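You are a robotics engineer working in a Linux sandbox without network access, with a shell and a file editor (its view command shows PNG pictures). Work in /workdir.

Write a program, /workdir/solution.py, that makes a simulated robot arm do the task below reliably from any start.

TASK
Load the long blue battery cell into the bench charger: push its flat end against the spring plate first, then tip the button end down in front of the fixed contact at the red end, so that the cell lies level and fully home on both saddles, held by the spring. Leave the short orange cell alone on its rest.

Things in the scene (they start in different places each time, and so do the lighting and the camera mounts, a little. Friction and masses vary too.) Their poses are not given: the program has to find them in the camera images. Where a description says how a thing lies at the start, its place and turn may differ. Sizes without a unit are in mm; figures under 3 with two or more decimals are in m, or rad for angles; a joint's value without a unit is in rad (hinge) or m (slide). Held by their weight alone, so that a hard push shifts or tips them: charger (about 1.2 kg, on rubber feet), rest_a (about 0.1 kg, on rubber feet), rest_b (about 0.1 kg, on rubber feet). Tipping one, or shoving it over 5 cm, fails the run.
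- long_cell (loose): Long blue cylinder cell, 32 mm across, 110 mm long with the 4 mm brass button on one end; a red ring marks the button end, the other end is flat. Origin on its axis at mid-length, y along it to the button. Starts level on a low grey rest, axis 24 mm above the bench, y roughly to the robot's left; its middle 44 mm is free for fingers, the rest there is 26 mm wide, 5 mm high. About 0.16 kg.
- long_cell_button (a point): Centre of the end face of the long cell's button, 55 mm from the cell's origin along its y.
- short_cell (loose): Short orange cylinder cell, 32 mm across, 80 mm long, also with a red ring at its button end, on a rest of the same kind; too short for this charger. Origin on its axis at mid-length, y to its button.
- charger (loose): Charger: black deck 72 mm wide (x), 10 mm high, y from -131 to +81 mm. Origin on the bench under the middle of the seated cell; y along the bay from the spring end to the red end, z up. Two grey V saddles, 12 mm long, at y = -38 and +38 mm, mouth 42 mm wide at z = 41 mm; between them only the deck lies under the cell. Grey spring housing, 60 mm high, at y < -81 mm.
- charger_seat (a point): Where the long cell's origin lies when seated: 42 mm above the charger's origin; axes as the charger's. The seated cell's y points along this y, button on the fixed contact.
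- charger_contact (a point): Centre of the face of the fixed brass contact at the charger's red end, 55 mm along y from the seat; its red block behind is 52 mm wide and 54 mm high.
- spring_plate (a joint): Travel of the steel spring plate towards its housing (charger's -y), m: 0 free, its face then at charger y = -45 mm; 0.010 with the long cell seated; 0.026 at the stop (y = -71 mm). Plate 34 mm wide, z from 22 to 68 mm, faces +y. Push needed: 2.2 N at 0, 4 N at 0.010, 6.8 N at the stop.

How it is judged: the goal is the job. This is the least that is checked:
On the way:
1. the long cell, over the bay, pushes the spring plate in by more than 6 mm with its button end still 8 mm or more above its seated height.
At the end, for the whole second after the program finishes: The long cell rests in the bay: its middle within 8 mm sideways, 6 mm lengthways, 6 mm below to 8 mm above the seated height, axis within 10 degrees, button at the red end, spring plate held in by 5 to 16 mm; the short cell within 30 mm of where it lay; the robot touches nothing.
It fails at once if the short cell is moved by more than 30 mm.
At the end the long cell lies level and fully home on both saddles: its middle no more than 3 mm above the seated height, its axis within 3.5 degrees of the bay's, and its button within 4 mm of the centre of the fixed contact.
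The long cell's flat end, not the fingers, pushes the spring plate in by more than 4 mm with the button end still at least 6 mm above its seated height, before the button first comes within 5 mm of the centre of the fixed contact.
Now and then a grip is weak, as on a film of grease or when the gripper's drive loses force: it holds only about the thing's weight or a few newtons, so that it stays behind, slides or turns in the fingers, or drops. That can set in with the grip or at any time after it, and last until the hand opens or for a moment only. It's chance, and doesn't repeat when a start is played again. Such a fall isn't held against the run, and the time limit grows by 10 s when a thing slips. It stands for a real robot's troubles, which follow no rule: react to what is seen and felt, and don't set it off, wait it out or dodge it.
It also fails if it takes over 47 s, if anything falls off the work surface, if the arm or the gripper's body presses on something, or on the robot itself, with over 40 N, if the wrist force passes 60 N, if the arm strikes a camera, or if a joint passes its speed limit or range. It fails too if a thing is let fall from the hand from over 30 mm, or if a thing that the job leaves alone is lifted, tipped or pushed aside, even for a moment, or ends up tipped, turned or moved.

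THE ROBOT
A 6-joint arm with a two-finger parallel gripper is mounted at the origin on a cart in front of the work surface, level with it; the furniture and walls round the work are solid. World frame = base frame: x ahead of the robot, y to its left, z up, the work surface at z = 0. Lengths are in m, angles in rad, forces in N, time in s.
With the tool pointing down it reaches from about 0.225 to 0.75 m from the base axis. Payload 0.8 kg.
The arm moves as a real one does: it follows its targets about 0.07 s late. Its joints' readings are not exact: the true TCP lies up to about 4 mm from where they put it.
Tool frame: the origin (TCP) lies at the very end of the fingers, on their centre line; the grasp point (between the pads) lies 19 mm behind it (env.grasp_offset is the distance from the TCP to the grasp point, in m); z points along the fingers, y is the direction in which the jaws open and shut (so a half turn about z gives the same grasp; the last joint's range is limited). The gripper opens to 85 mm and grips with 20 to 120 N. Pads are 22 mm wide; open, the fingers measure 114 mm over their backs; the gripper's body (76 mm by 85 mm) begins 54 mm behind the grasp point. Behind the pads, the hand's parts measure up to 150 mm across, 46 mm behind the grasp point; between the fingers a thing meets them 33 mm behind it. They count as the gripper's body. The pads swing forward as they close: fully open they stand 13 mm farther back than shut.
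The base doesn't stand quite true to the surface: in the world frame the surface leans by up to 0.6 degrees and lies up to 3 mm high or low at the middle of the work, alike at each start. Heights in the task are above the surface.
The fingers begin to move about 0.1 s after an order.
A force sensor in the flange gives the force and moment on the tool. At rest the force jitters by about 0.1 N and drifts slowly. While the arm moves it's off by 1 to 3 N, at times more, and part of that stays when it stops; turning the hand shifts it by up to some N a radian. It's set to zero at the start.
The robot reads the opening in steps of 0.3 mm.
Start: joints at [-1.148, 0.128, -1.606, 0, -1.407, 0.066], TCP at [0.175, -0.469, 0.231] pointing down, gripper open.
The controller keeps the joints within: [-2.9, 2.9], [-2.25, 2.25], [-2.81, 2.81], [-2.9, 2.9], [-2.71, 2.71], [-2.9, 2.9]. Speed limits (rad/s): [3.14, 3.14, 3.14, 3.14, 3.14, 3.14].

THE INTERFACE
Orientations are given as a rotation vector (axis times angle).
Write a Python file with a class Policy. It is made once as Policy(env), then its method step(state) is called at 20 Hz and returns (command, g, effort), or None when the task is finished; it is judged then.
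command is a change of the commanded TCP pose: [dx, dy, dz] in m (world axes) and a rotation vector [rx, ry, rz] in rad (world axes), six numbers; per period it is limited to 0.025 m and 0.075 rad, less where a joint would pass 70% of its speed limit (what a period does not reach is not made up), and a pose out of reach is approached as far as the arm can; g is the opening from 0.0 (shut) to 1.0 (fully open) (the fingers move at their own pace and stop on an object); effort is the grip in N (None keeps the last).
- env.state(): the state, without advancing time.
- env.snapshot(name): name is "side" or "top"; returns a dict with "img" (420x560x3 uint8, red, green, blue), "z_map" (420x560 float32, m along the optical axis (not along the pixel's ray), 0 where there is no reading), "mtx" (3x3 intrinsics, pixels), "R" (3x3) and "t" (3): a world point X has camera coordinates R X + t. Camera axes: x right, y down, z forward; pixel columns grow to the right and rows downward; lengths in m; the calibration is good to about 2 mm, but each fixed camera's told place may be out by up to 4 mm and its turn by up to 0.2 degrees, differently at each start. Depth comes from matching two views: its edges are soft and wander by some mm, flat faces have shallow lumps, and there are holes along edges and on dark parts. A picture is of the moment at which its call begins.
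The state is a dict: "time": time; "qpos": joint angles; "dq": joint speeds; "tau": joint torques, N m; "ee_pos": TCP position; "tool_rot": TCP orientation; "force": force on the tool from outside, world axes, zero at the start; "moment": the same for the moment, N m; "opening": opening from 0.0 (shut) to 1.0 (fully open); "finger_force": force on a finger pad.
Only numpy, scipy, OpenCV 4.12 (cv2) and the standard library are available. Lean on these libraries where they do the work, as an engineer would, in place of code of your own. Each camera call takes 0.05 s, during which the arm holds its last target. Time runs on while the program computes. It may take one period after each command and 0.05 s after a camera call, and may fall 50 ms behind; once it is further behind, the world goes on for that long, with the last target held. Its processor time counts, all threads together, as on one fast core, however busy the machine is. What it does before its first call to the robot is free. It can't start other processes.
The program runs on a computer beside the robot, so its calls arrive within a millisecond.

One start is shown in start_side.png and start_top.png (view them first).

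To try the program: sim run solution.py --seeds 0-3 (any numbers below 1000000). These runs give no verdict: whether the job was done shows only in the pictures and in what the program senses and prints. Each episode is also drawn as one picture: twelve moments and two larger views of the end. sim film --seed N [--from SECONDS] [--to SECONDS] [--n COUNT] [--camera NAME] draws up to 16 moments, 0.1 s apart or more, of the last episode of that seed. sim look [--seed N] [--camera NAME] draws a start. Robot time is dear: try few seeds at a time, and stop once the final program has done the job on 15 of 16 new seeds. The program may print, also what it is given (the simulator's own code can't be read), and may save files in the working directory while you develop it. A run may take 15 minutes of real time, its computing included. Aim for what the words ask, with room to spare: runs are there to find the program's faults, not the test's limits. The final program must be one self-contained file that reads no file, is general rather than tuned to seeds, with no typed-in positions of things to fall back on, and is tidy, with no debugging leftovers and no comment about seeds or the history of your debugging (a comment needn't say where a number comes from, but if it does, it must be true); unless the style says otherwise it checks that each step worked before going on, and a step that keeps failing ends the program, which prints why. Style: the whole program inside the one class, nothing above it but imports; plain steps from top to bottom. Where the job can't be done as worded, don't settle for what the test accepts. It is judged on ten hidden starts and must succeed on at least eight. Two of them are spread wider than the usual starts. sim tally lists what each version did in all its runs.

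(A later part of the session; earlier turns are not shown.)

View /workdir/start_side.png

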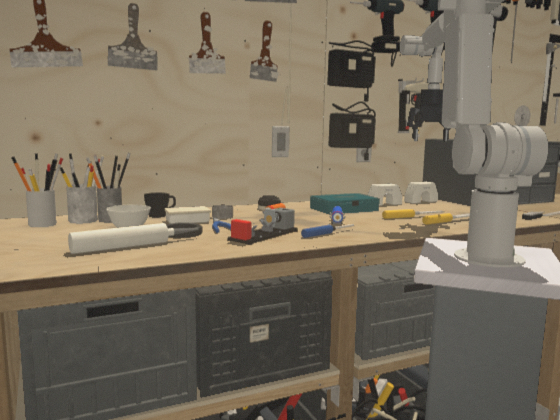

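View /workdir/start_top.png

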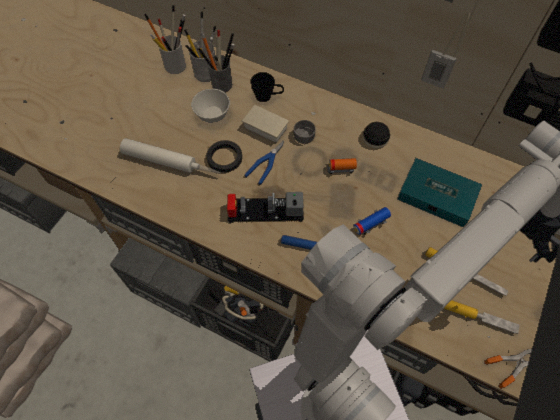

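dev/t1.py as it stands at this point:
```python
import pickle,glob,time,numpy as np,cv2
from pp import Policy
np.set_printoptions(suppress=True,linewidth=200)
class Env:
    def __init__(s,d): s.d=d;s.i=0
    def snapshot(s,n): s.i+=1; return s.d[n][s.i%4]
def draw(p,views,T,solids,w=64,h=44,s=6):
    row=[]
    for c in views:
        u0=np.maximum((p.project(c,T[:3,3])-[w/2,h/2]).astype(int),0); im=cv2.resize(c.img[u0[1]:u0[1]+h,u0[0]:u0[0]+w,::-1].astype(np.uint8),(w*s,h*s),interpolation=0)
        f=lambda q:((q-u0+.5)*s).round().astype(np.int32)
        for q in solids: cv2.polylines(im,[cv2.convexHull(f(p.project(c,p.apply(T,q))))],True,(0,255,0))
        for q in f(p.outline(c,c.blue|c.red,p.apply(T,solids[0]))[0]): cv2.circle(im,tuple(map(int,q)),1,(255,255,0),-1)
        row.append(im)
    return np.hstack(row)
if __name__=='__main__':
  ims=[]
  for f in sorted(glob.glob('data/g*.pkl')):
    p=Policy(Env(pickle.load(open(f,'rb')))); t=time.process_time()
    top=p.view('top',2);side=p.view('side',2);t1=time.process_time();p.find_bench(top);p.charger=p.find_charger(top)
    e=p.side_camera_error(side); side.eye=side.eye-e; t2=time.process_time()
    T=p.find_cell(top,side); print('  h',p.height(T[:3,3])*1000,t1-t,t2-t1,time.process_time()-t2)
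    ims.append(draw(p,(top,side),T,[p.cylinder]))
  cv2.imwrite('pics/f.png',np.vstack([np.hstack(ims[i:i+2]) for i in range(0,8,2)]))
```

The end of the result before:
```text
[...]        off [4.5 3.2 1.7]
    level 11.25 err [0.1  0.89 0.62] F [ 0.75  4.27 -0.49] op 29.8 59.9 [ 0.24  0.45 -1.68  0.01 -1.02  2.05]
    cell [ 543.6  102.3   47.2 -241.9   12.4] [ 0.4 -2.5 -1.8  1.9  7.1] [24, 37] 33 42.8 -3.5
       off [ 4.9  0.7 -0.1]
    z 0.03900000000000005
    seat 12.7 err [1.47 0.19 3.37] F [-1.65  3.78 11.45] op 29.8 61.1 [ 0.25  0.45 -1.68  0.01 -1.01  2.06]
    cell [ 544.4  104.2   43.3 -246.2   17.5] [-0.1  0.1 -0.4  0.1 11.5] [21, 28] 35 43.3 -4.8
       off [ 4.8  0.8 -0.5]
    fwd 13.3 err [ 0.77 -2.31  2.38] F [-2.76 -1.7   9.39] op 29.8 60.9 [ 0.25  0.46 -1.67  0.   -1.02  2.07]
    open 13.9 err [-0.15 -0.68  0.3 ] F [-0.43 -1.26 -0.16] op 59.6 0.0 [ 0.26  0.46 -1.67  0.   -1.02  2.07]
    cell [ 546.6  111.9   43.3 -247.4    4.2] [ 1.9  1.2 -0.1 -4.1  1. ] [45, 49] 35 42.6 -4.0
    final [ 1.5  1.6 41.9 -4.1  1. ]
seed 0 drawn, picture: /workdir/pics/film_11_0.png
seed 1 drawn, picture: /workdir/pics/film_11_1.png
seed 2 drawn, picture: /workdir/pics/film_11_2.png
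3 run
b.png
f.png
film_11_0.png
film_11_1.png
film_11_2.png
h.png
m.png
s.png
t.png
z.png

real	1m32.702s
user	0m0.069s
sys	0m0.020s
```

```bash
cd /workdir; cat > dev/snaps.py <<'E'
import pickle,sys,numpy as np,cv2
def load(f):
    L=[];fh=open(f,'rb')
    while True:
        try:L.append(pickle.load(fh))
        except Exception:return L
if __name__=='__main__':
  rows=[]
  for f in sys.argv[1:]:
    L=load(f);o={'top':[],'side':[]};st=None
    for r in L:
        if r[0]=='step': st=r[1]
        elif st is not None:
            c=r[2];p=c['mtx']@(c['R']@(st['ee_pos']*[1,1,0]+[0,0,min(st['ee_pos'][2],.08)])+c['t']);u=(p[:2]/p[2]-[35,35]).astype(int).clip(0)
            im=cv2.resize(c['img'][u[1]:u[1]+70,u[0]:u[0]+70,::-1],(280,280),interpolation=cv2.INTER_CUBIC);cv2.putText(im,'%.1f'%st['time'],(2,14),0,.5,(0,255,0));o[r[1]].append(im)
    for n in o:
      for i in range(0,len(o[n]),7): rows.append(np.hstack((o[n][i:i+7]+[np.zeros((280,280,3),np.uint8)]*7)[:7]))
  cv2.imwrite('pics/f.png',np.vstack(rows))
E
python3 dev/snaps.py data/r16497*; python3 -c "import matplotlib" 
```

View /workdir/pics/f.png

View /workdir/pics/film_11_1.png

```text
Traceback (most recent call last):
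  File "<string>", line 1, in <module>
    import matplotlib
ModuleNotFoundError: No module named 'matplotlib'
```

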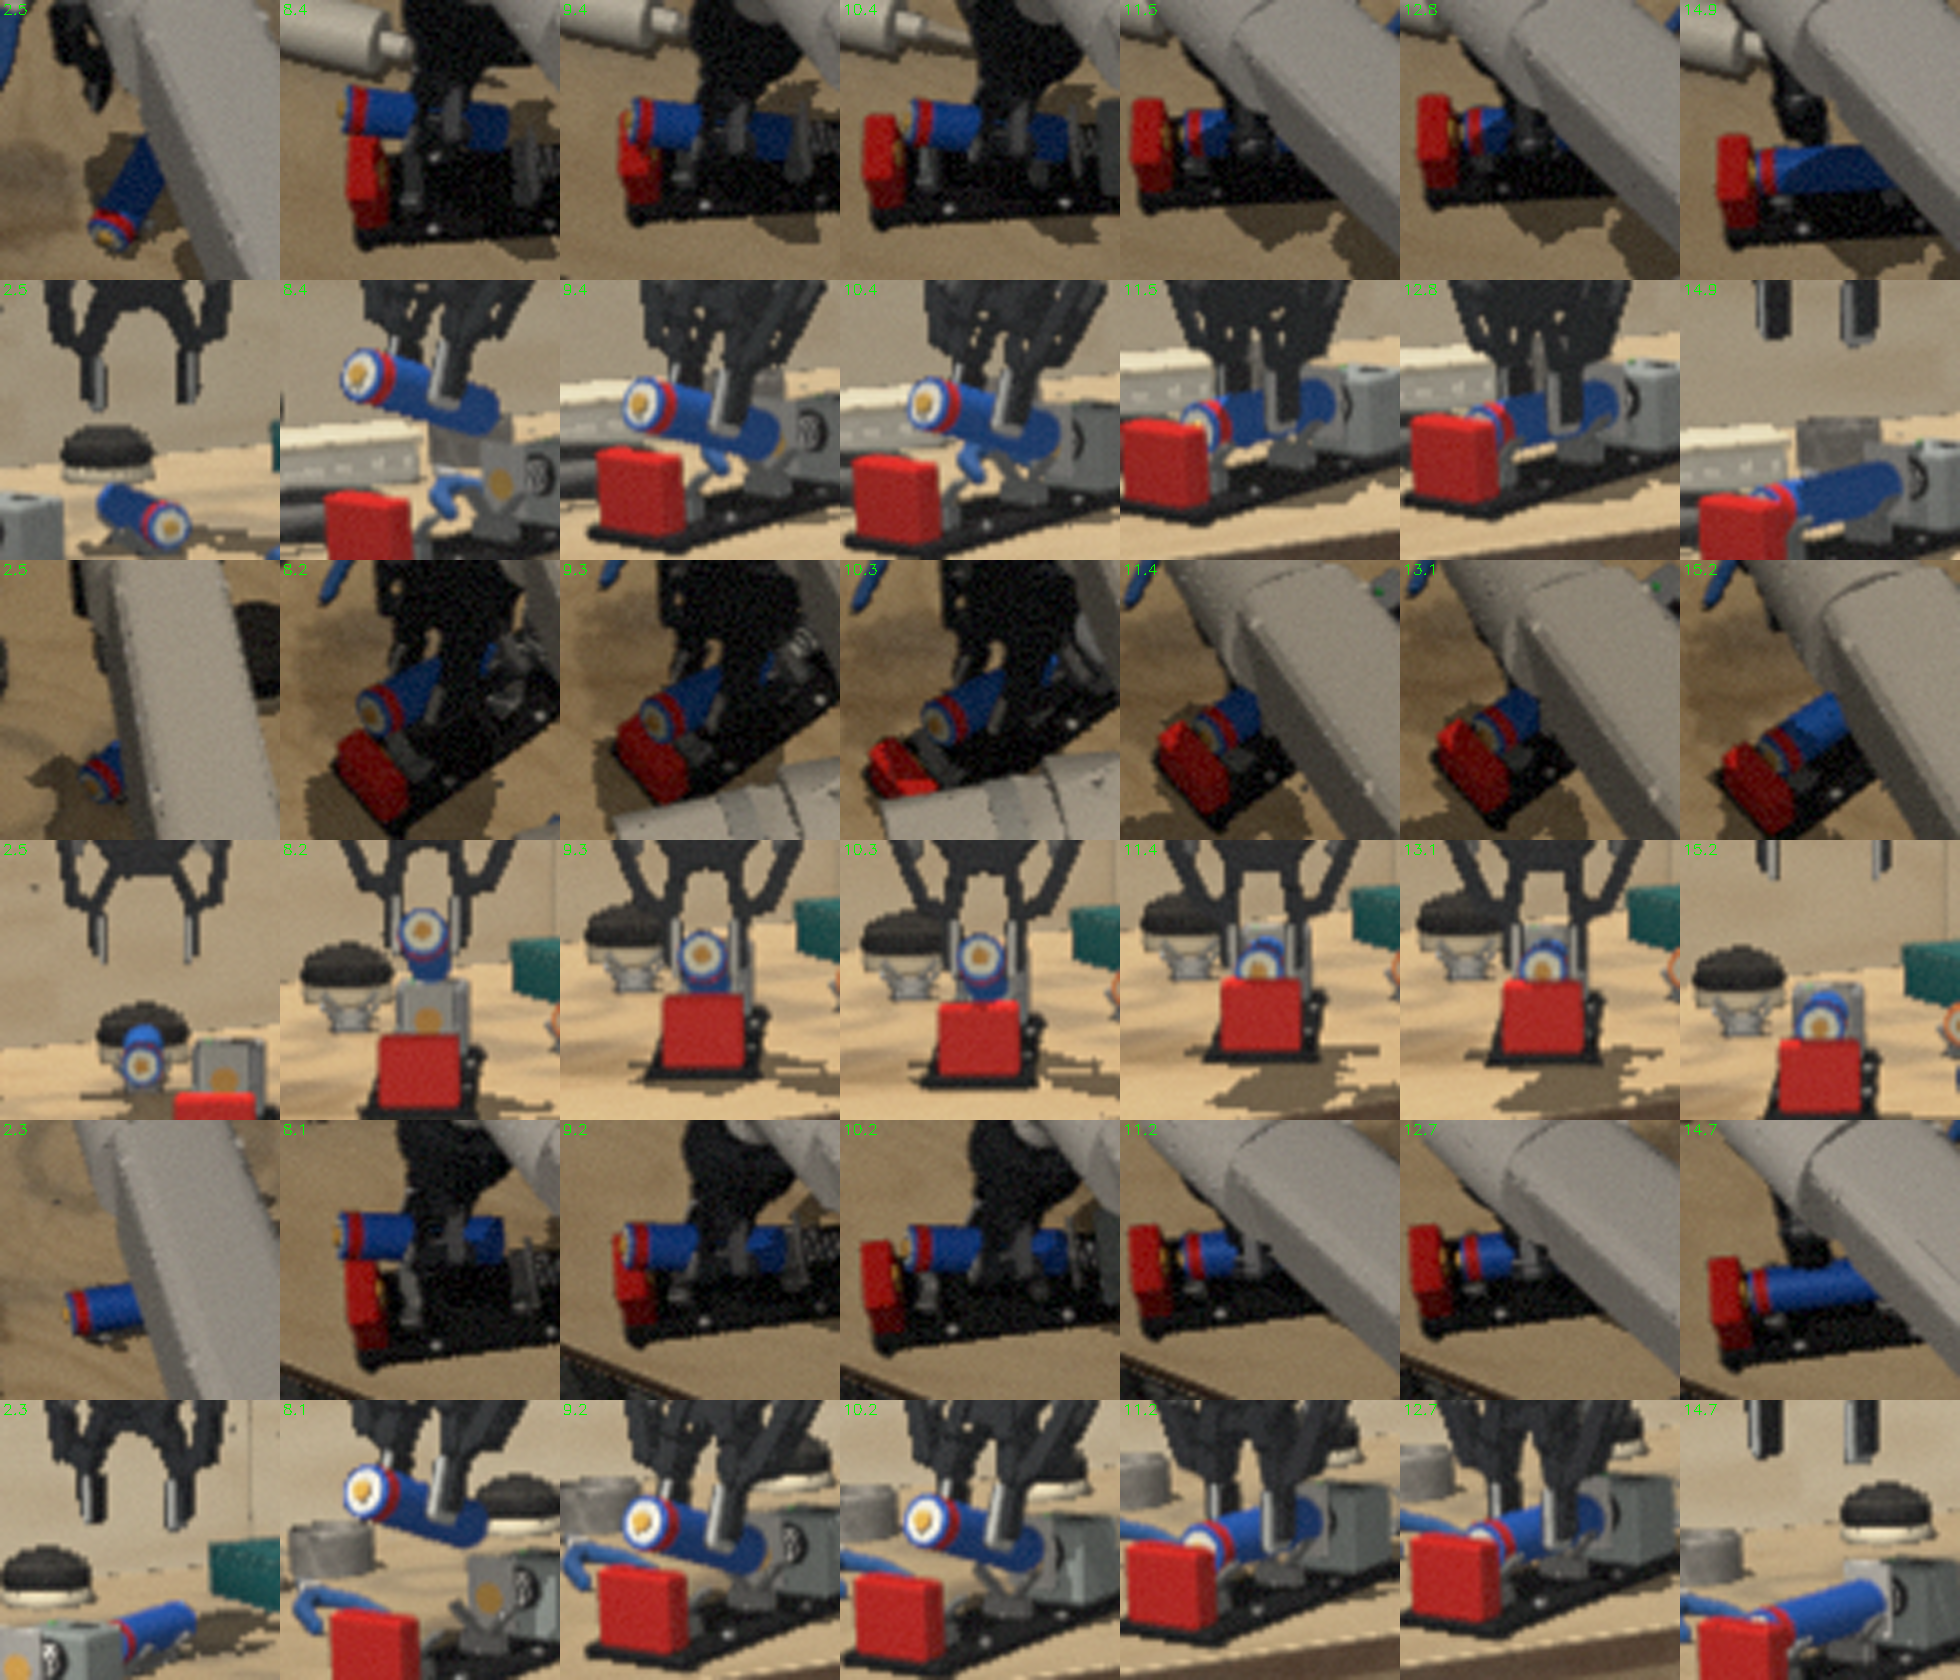

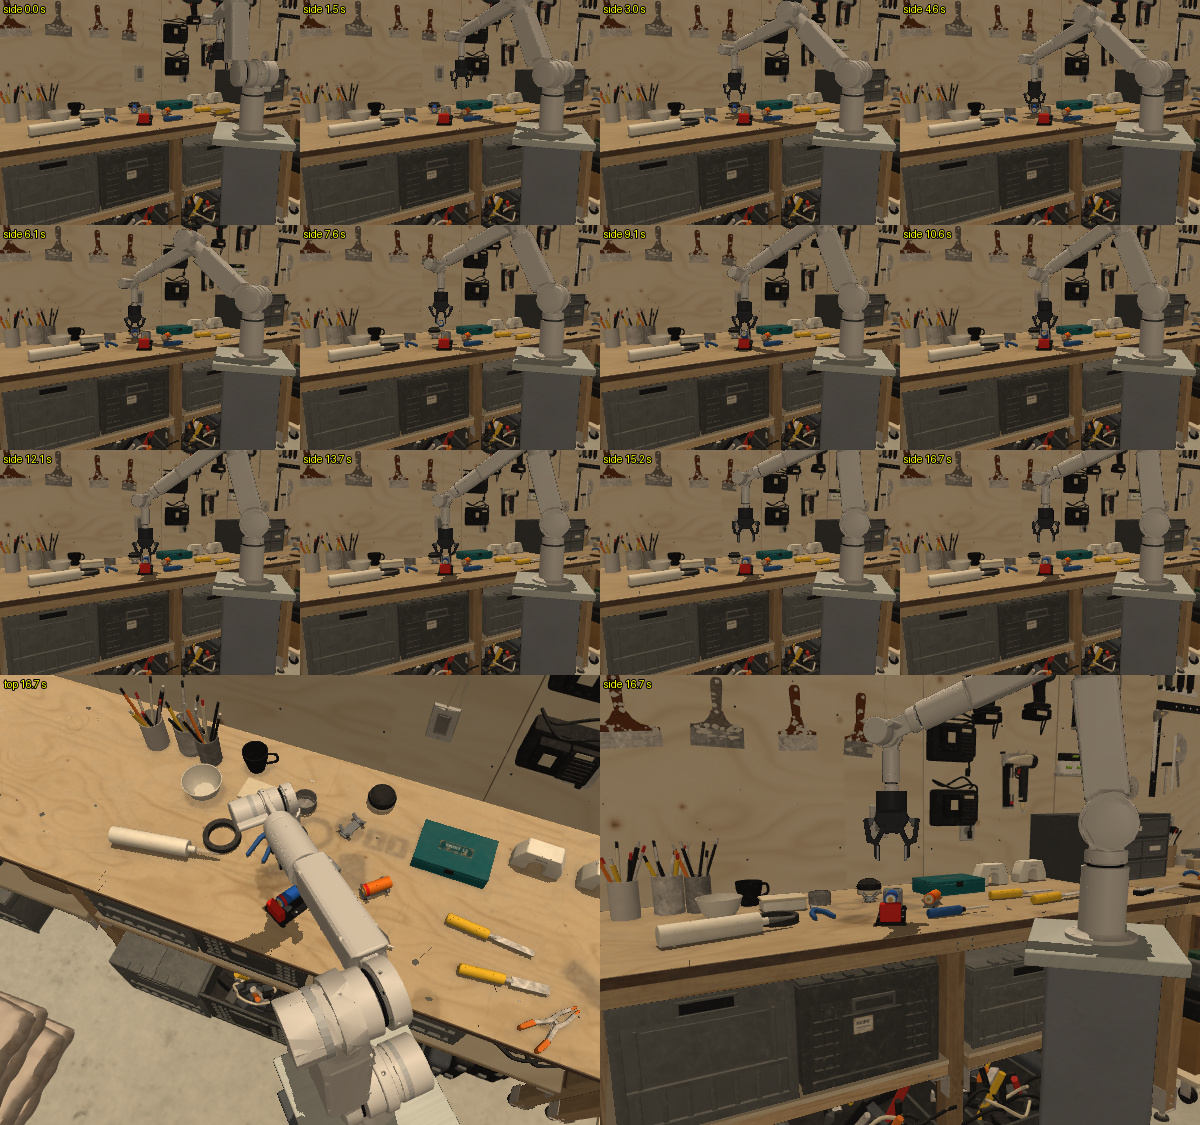

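```bash
cd /workdir; cat > dev/plot.py <<'E'
import sys,numpy as np,cv2
from snaps import load
from scipy.spatial.transform import Rotation as Rot
ims=[]
for f in sys.argv[1:]:
    S=[r for r in load(f) if r[0]=='step'];t=np.array([r[1]['time'] for r in S])
    R=Rot.from_rotvec([r[1]['tool_rot'] for r in S]).as_matrix();F=np.array([r[1]['force'] for r in S]);M=np.array([r[1]['moment'] for r in S])
    j=R[:,:,1];a=np.cross(j,[0,0,1]);a*=np.sign(a[:,1:2])
    im=np.full((520,1800,3),255,np.uint8);X=lambda t_:t_/t[-1]*1790
    for k in range(-10,17,2): cv2.line(im,(0,320-20*k),(1800,320-20*k),(220,220,220));cv2.putText(im,str(k),(0,320-20*k),0,.4,0)
    for k in range(int(t[-1])+1): cv2.line(im,(int(X(k)),0),(int(X(k)),520),(220,220,220));cv2.putText(im,str(k),(int(X(k)),515),0,.4,0)
    for y,c in(((F*j).sum(1),(0,0,255)),((F*a).sum(1),(0,160,0)),(F[:,2],(255,0,0)),((M*j).sum(1)*5,(255,0,255)),(np.array([r[1]['opening'] for r in S])*8.5,(0,0,0)),(np.array([r[1]['finger_force'] for r in S])/5,(0,180,255)),(np.array([r[1]['ee_pos'][2] for r in S])*50-10,(130,130,130))):
        cv2.polylines(im,[np.c_[X(t),320-20*y].astype(np.int32)],False,c,1,cv2.LINE_AA)
    ims.append(im)
cv2.imwrite('pics/f.png',np.vstack(ims))
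E
python3 dev/plot.py data/r16497*; python3 - <<'E'
import sys;sys.path.insert(0,'dev')
from snaps import *
np.set_printoptions(suppress=True,precision=2)
for r in load('data/r16497_1123.pkl'):
    if r[0]=='step' and 4.2<r[1]['time']<5.8: s=r[1];print(round(s['time'],2),round(r[2][1]*85,1),round(s['opening']*85,1),round(s['finger_force'],1),s['force'],s['moment'])
E
```

View /workdir/pics/f.png

```text
4.25 45.2 48.2 0.0 [-0.81 -1.27  0.3 ] [0.02 0.01 0.02]
4.3 44.2 47.4 0.0 [-0.55 -1.49  0.53] [0.01 0.01 0.02]
4.35 43.2 46.2 0.0 [-0.66 -1.23  0.52] [0.01 0.01 0.02]
4.4 42.2 45.4 0.0 [-0.53 -1.08  0.39] [0.01 0.   0.02]
4.45 41.1 44.3 0.0 [-0.5  -1.14  0.7 ] [0.   0.01 0.02]
4.5 40.1 43.1 0.0 [-0.46 -0.84  0.69] [0.02 0.01 0.01]
4.55 39.1 42.3 0.0 [-0.34 -1.17  0.58] [0.02 0.01 0.02]
4.6 38.1 41.1 1.0 [-2.44 -0.85  1.85] [ 0.06  0.39 -0.01]
4.65 37.1 40.3 1.0 [-2.18 -1.1   1.74] [0.03 0.39 0.01]
4.7 36.0 39.1 0.9 [-2.46 -1.12  1.93] [0.03 0.36 0.01]
4.75 35.0 38.0 0.9 [-2.4  -0.87  1.63] [0.03 0.36 0.01]
4.8 34.0 37.2 0.9 [-2.18 -0.93  1.68] [0.04 0.35 0.  ]
4.85 33.0 36.0 0.9 [-2.04 -0.88  1.43] [0.04 0.36 0.02]
4.9 32.0 35.2 0.9 [-2.37 -0.87  1.43] [0.05 0.36 0.  ]
4.95 30.9 34.0 0.9 [-2.49 -0.68  1.52] [0.05 0.36 0.02]
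5.0 29.9 32.9 0.9 [-2.38 -0.66  1.34] [0.05 0.35 0.02]
5.05 28.9 32.1 0.9 [-2.56 -0.73  1.54] [0.04 0.34 0.02]
5.1 27.9 31.2 14.1 [-2.79 -0.63  2.39] [0.1  0.44 0.02]
5.15 26.9 30.6 32.7 [-3.56 -0.59  2.96] [0.12 0.53 0.02]
5.2 25.8 30.1 52.3 [-3.61 -0.09  3.38] [0.12 0.56 0.02]
5.25 24.8 29.8 59.0 [-3.4  -0.45  3.87] [0.12 0.49 0.02]
5.3 0 29.8 59.0 [-3.37 -0.4   3.75] [0.12 0.49 0.02]
5.35 0 29.8 59.0 [-3.4  -0.42  4.02] [0.12 0.49 0.02]
5.4 0 29.8 59.0 [-3.39 -0.59  3.84] [0.11 0.49 0.01]
5.45 0 29.8 59.0 [-3.07 -0.69  3.81] [0.11 0.49 0.02]
5.5 0 29.8 59.0 [-3.43 -0.61  3.72] [0.11 0.5  0.02]
5.55 0 29.8 59.0 [-3.28 -0.76  3.72] [0.12 0.49 0.02]
5.6 0 29.8 59.0 [-3.28 -0.47  3.76] [0.12 0.49 0.02]
5.65 0 29.8 59.0 [-3.29 -0.42  3.59] [0.11 0.48 0.02]
5.7 0 29.8 59.0 [-3.27 -0.6   4.07] [0.11 0.49 0.01]
5.75 0 29.8 59.0 [-3.4  -0.8   3.91] [0.12 0.49 0.02]
```

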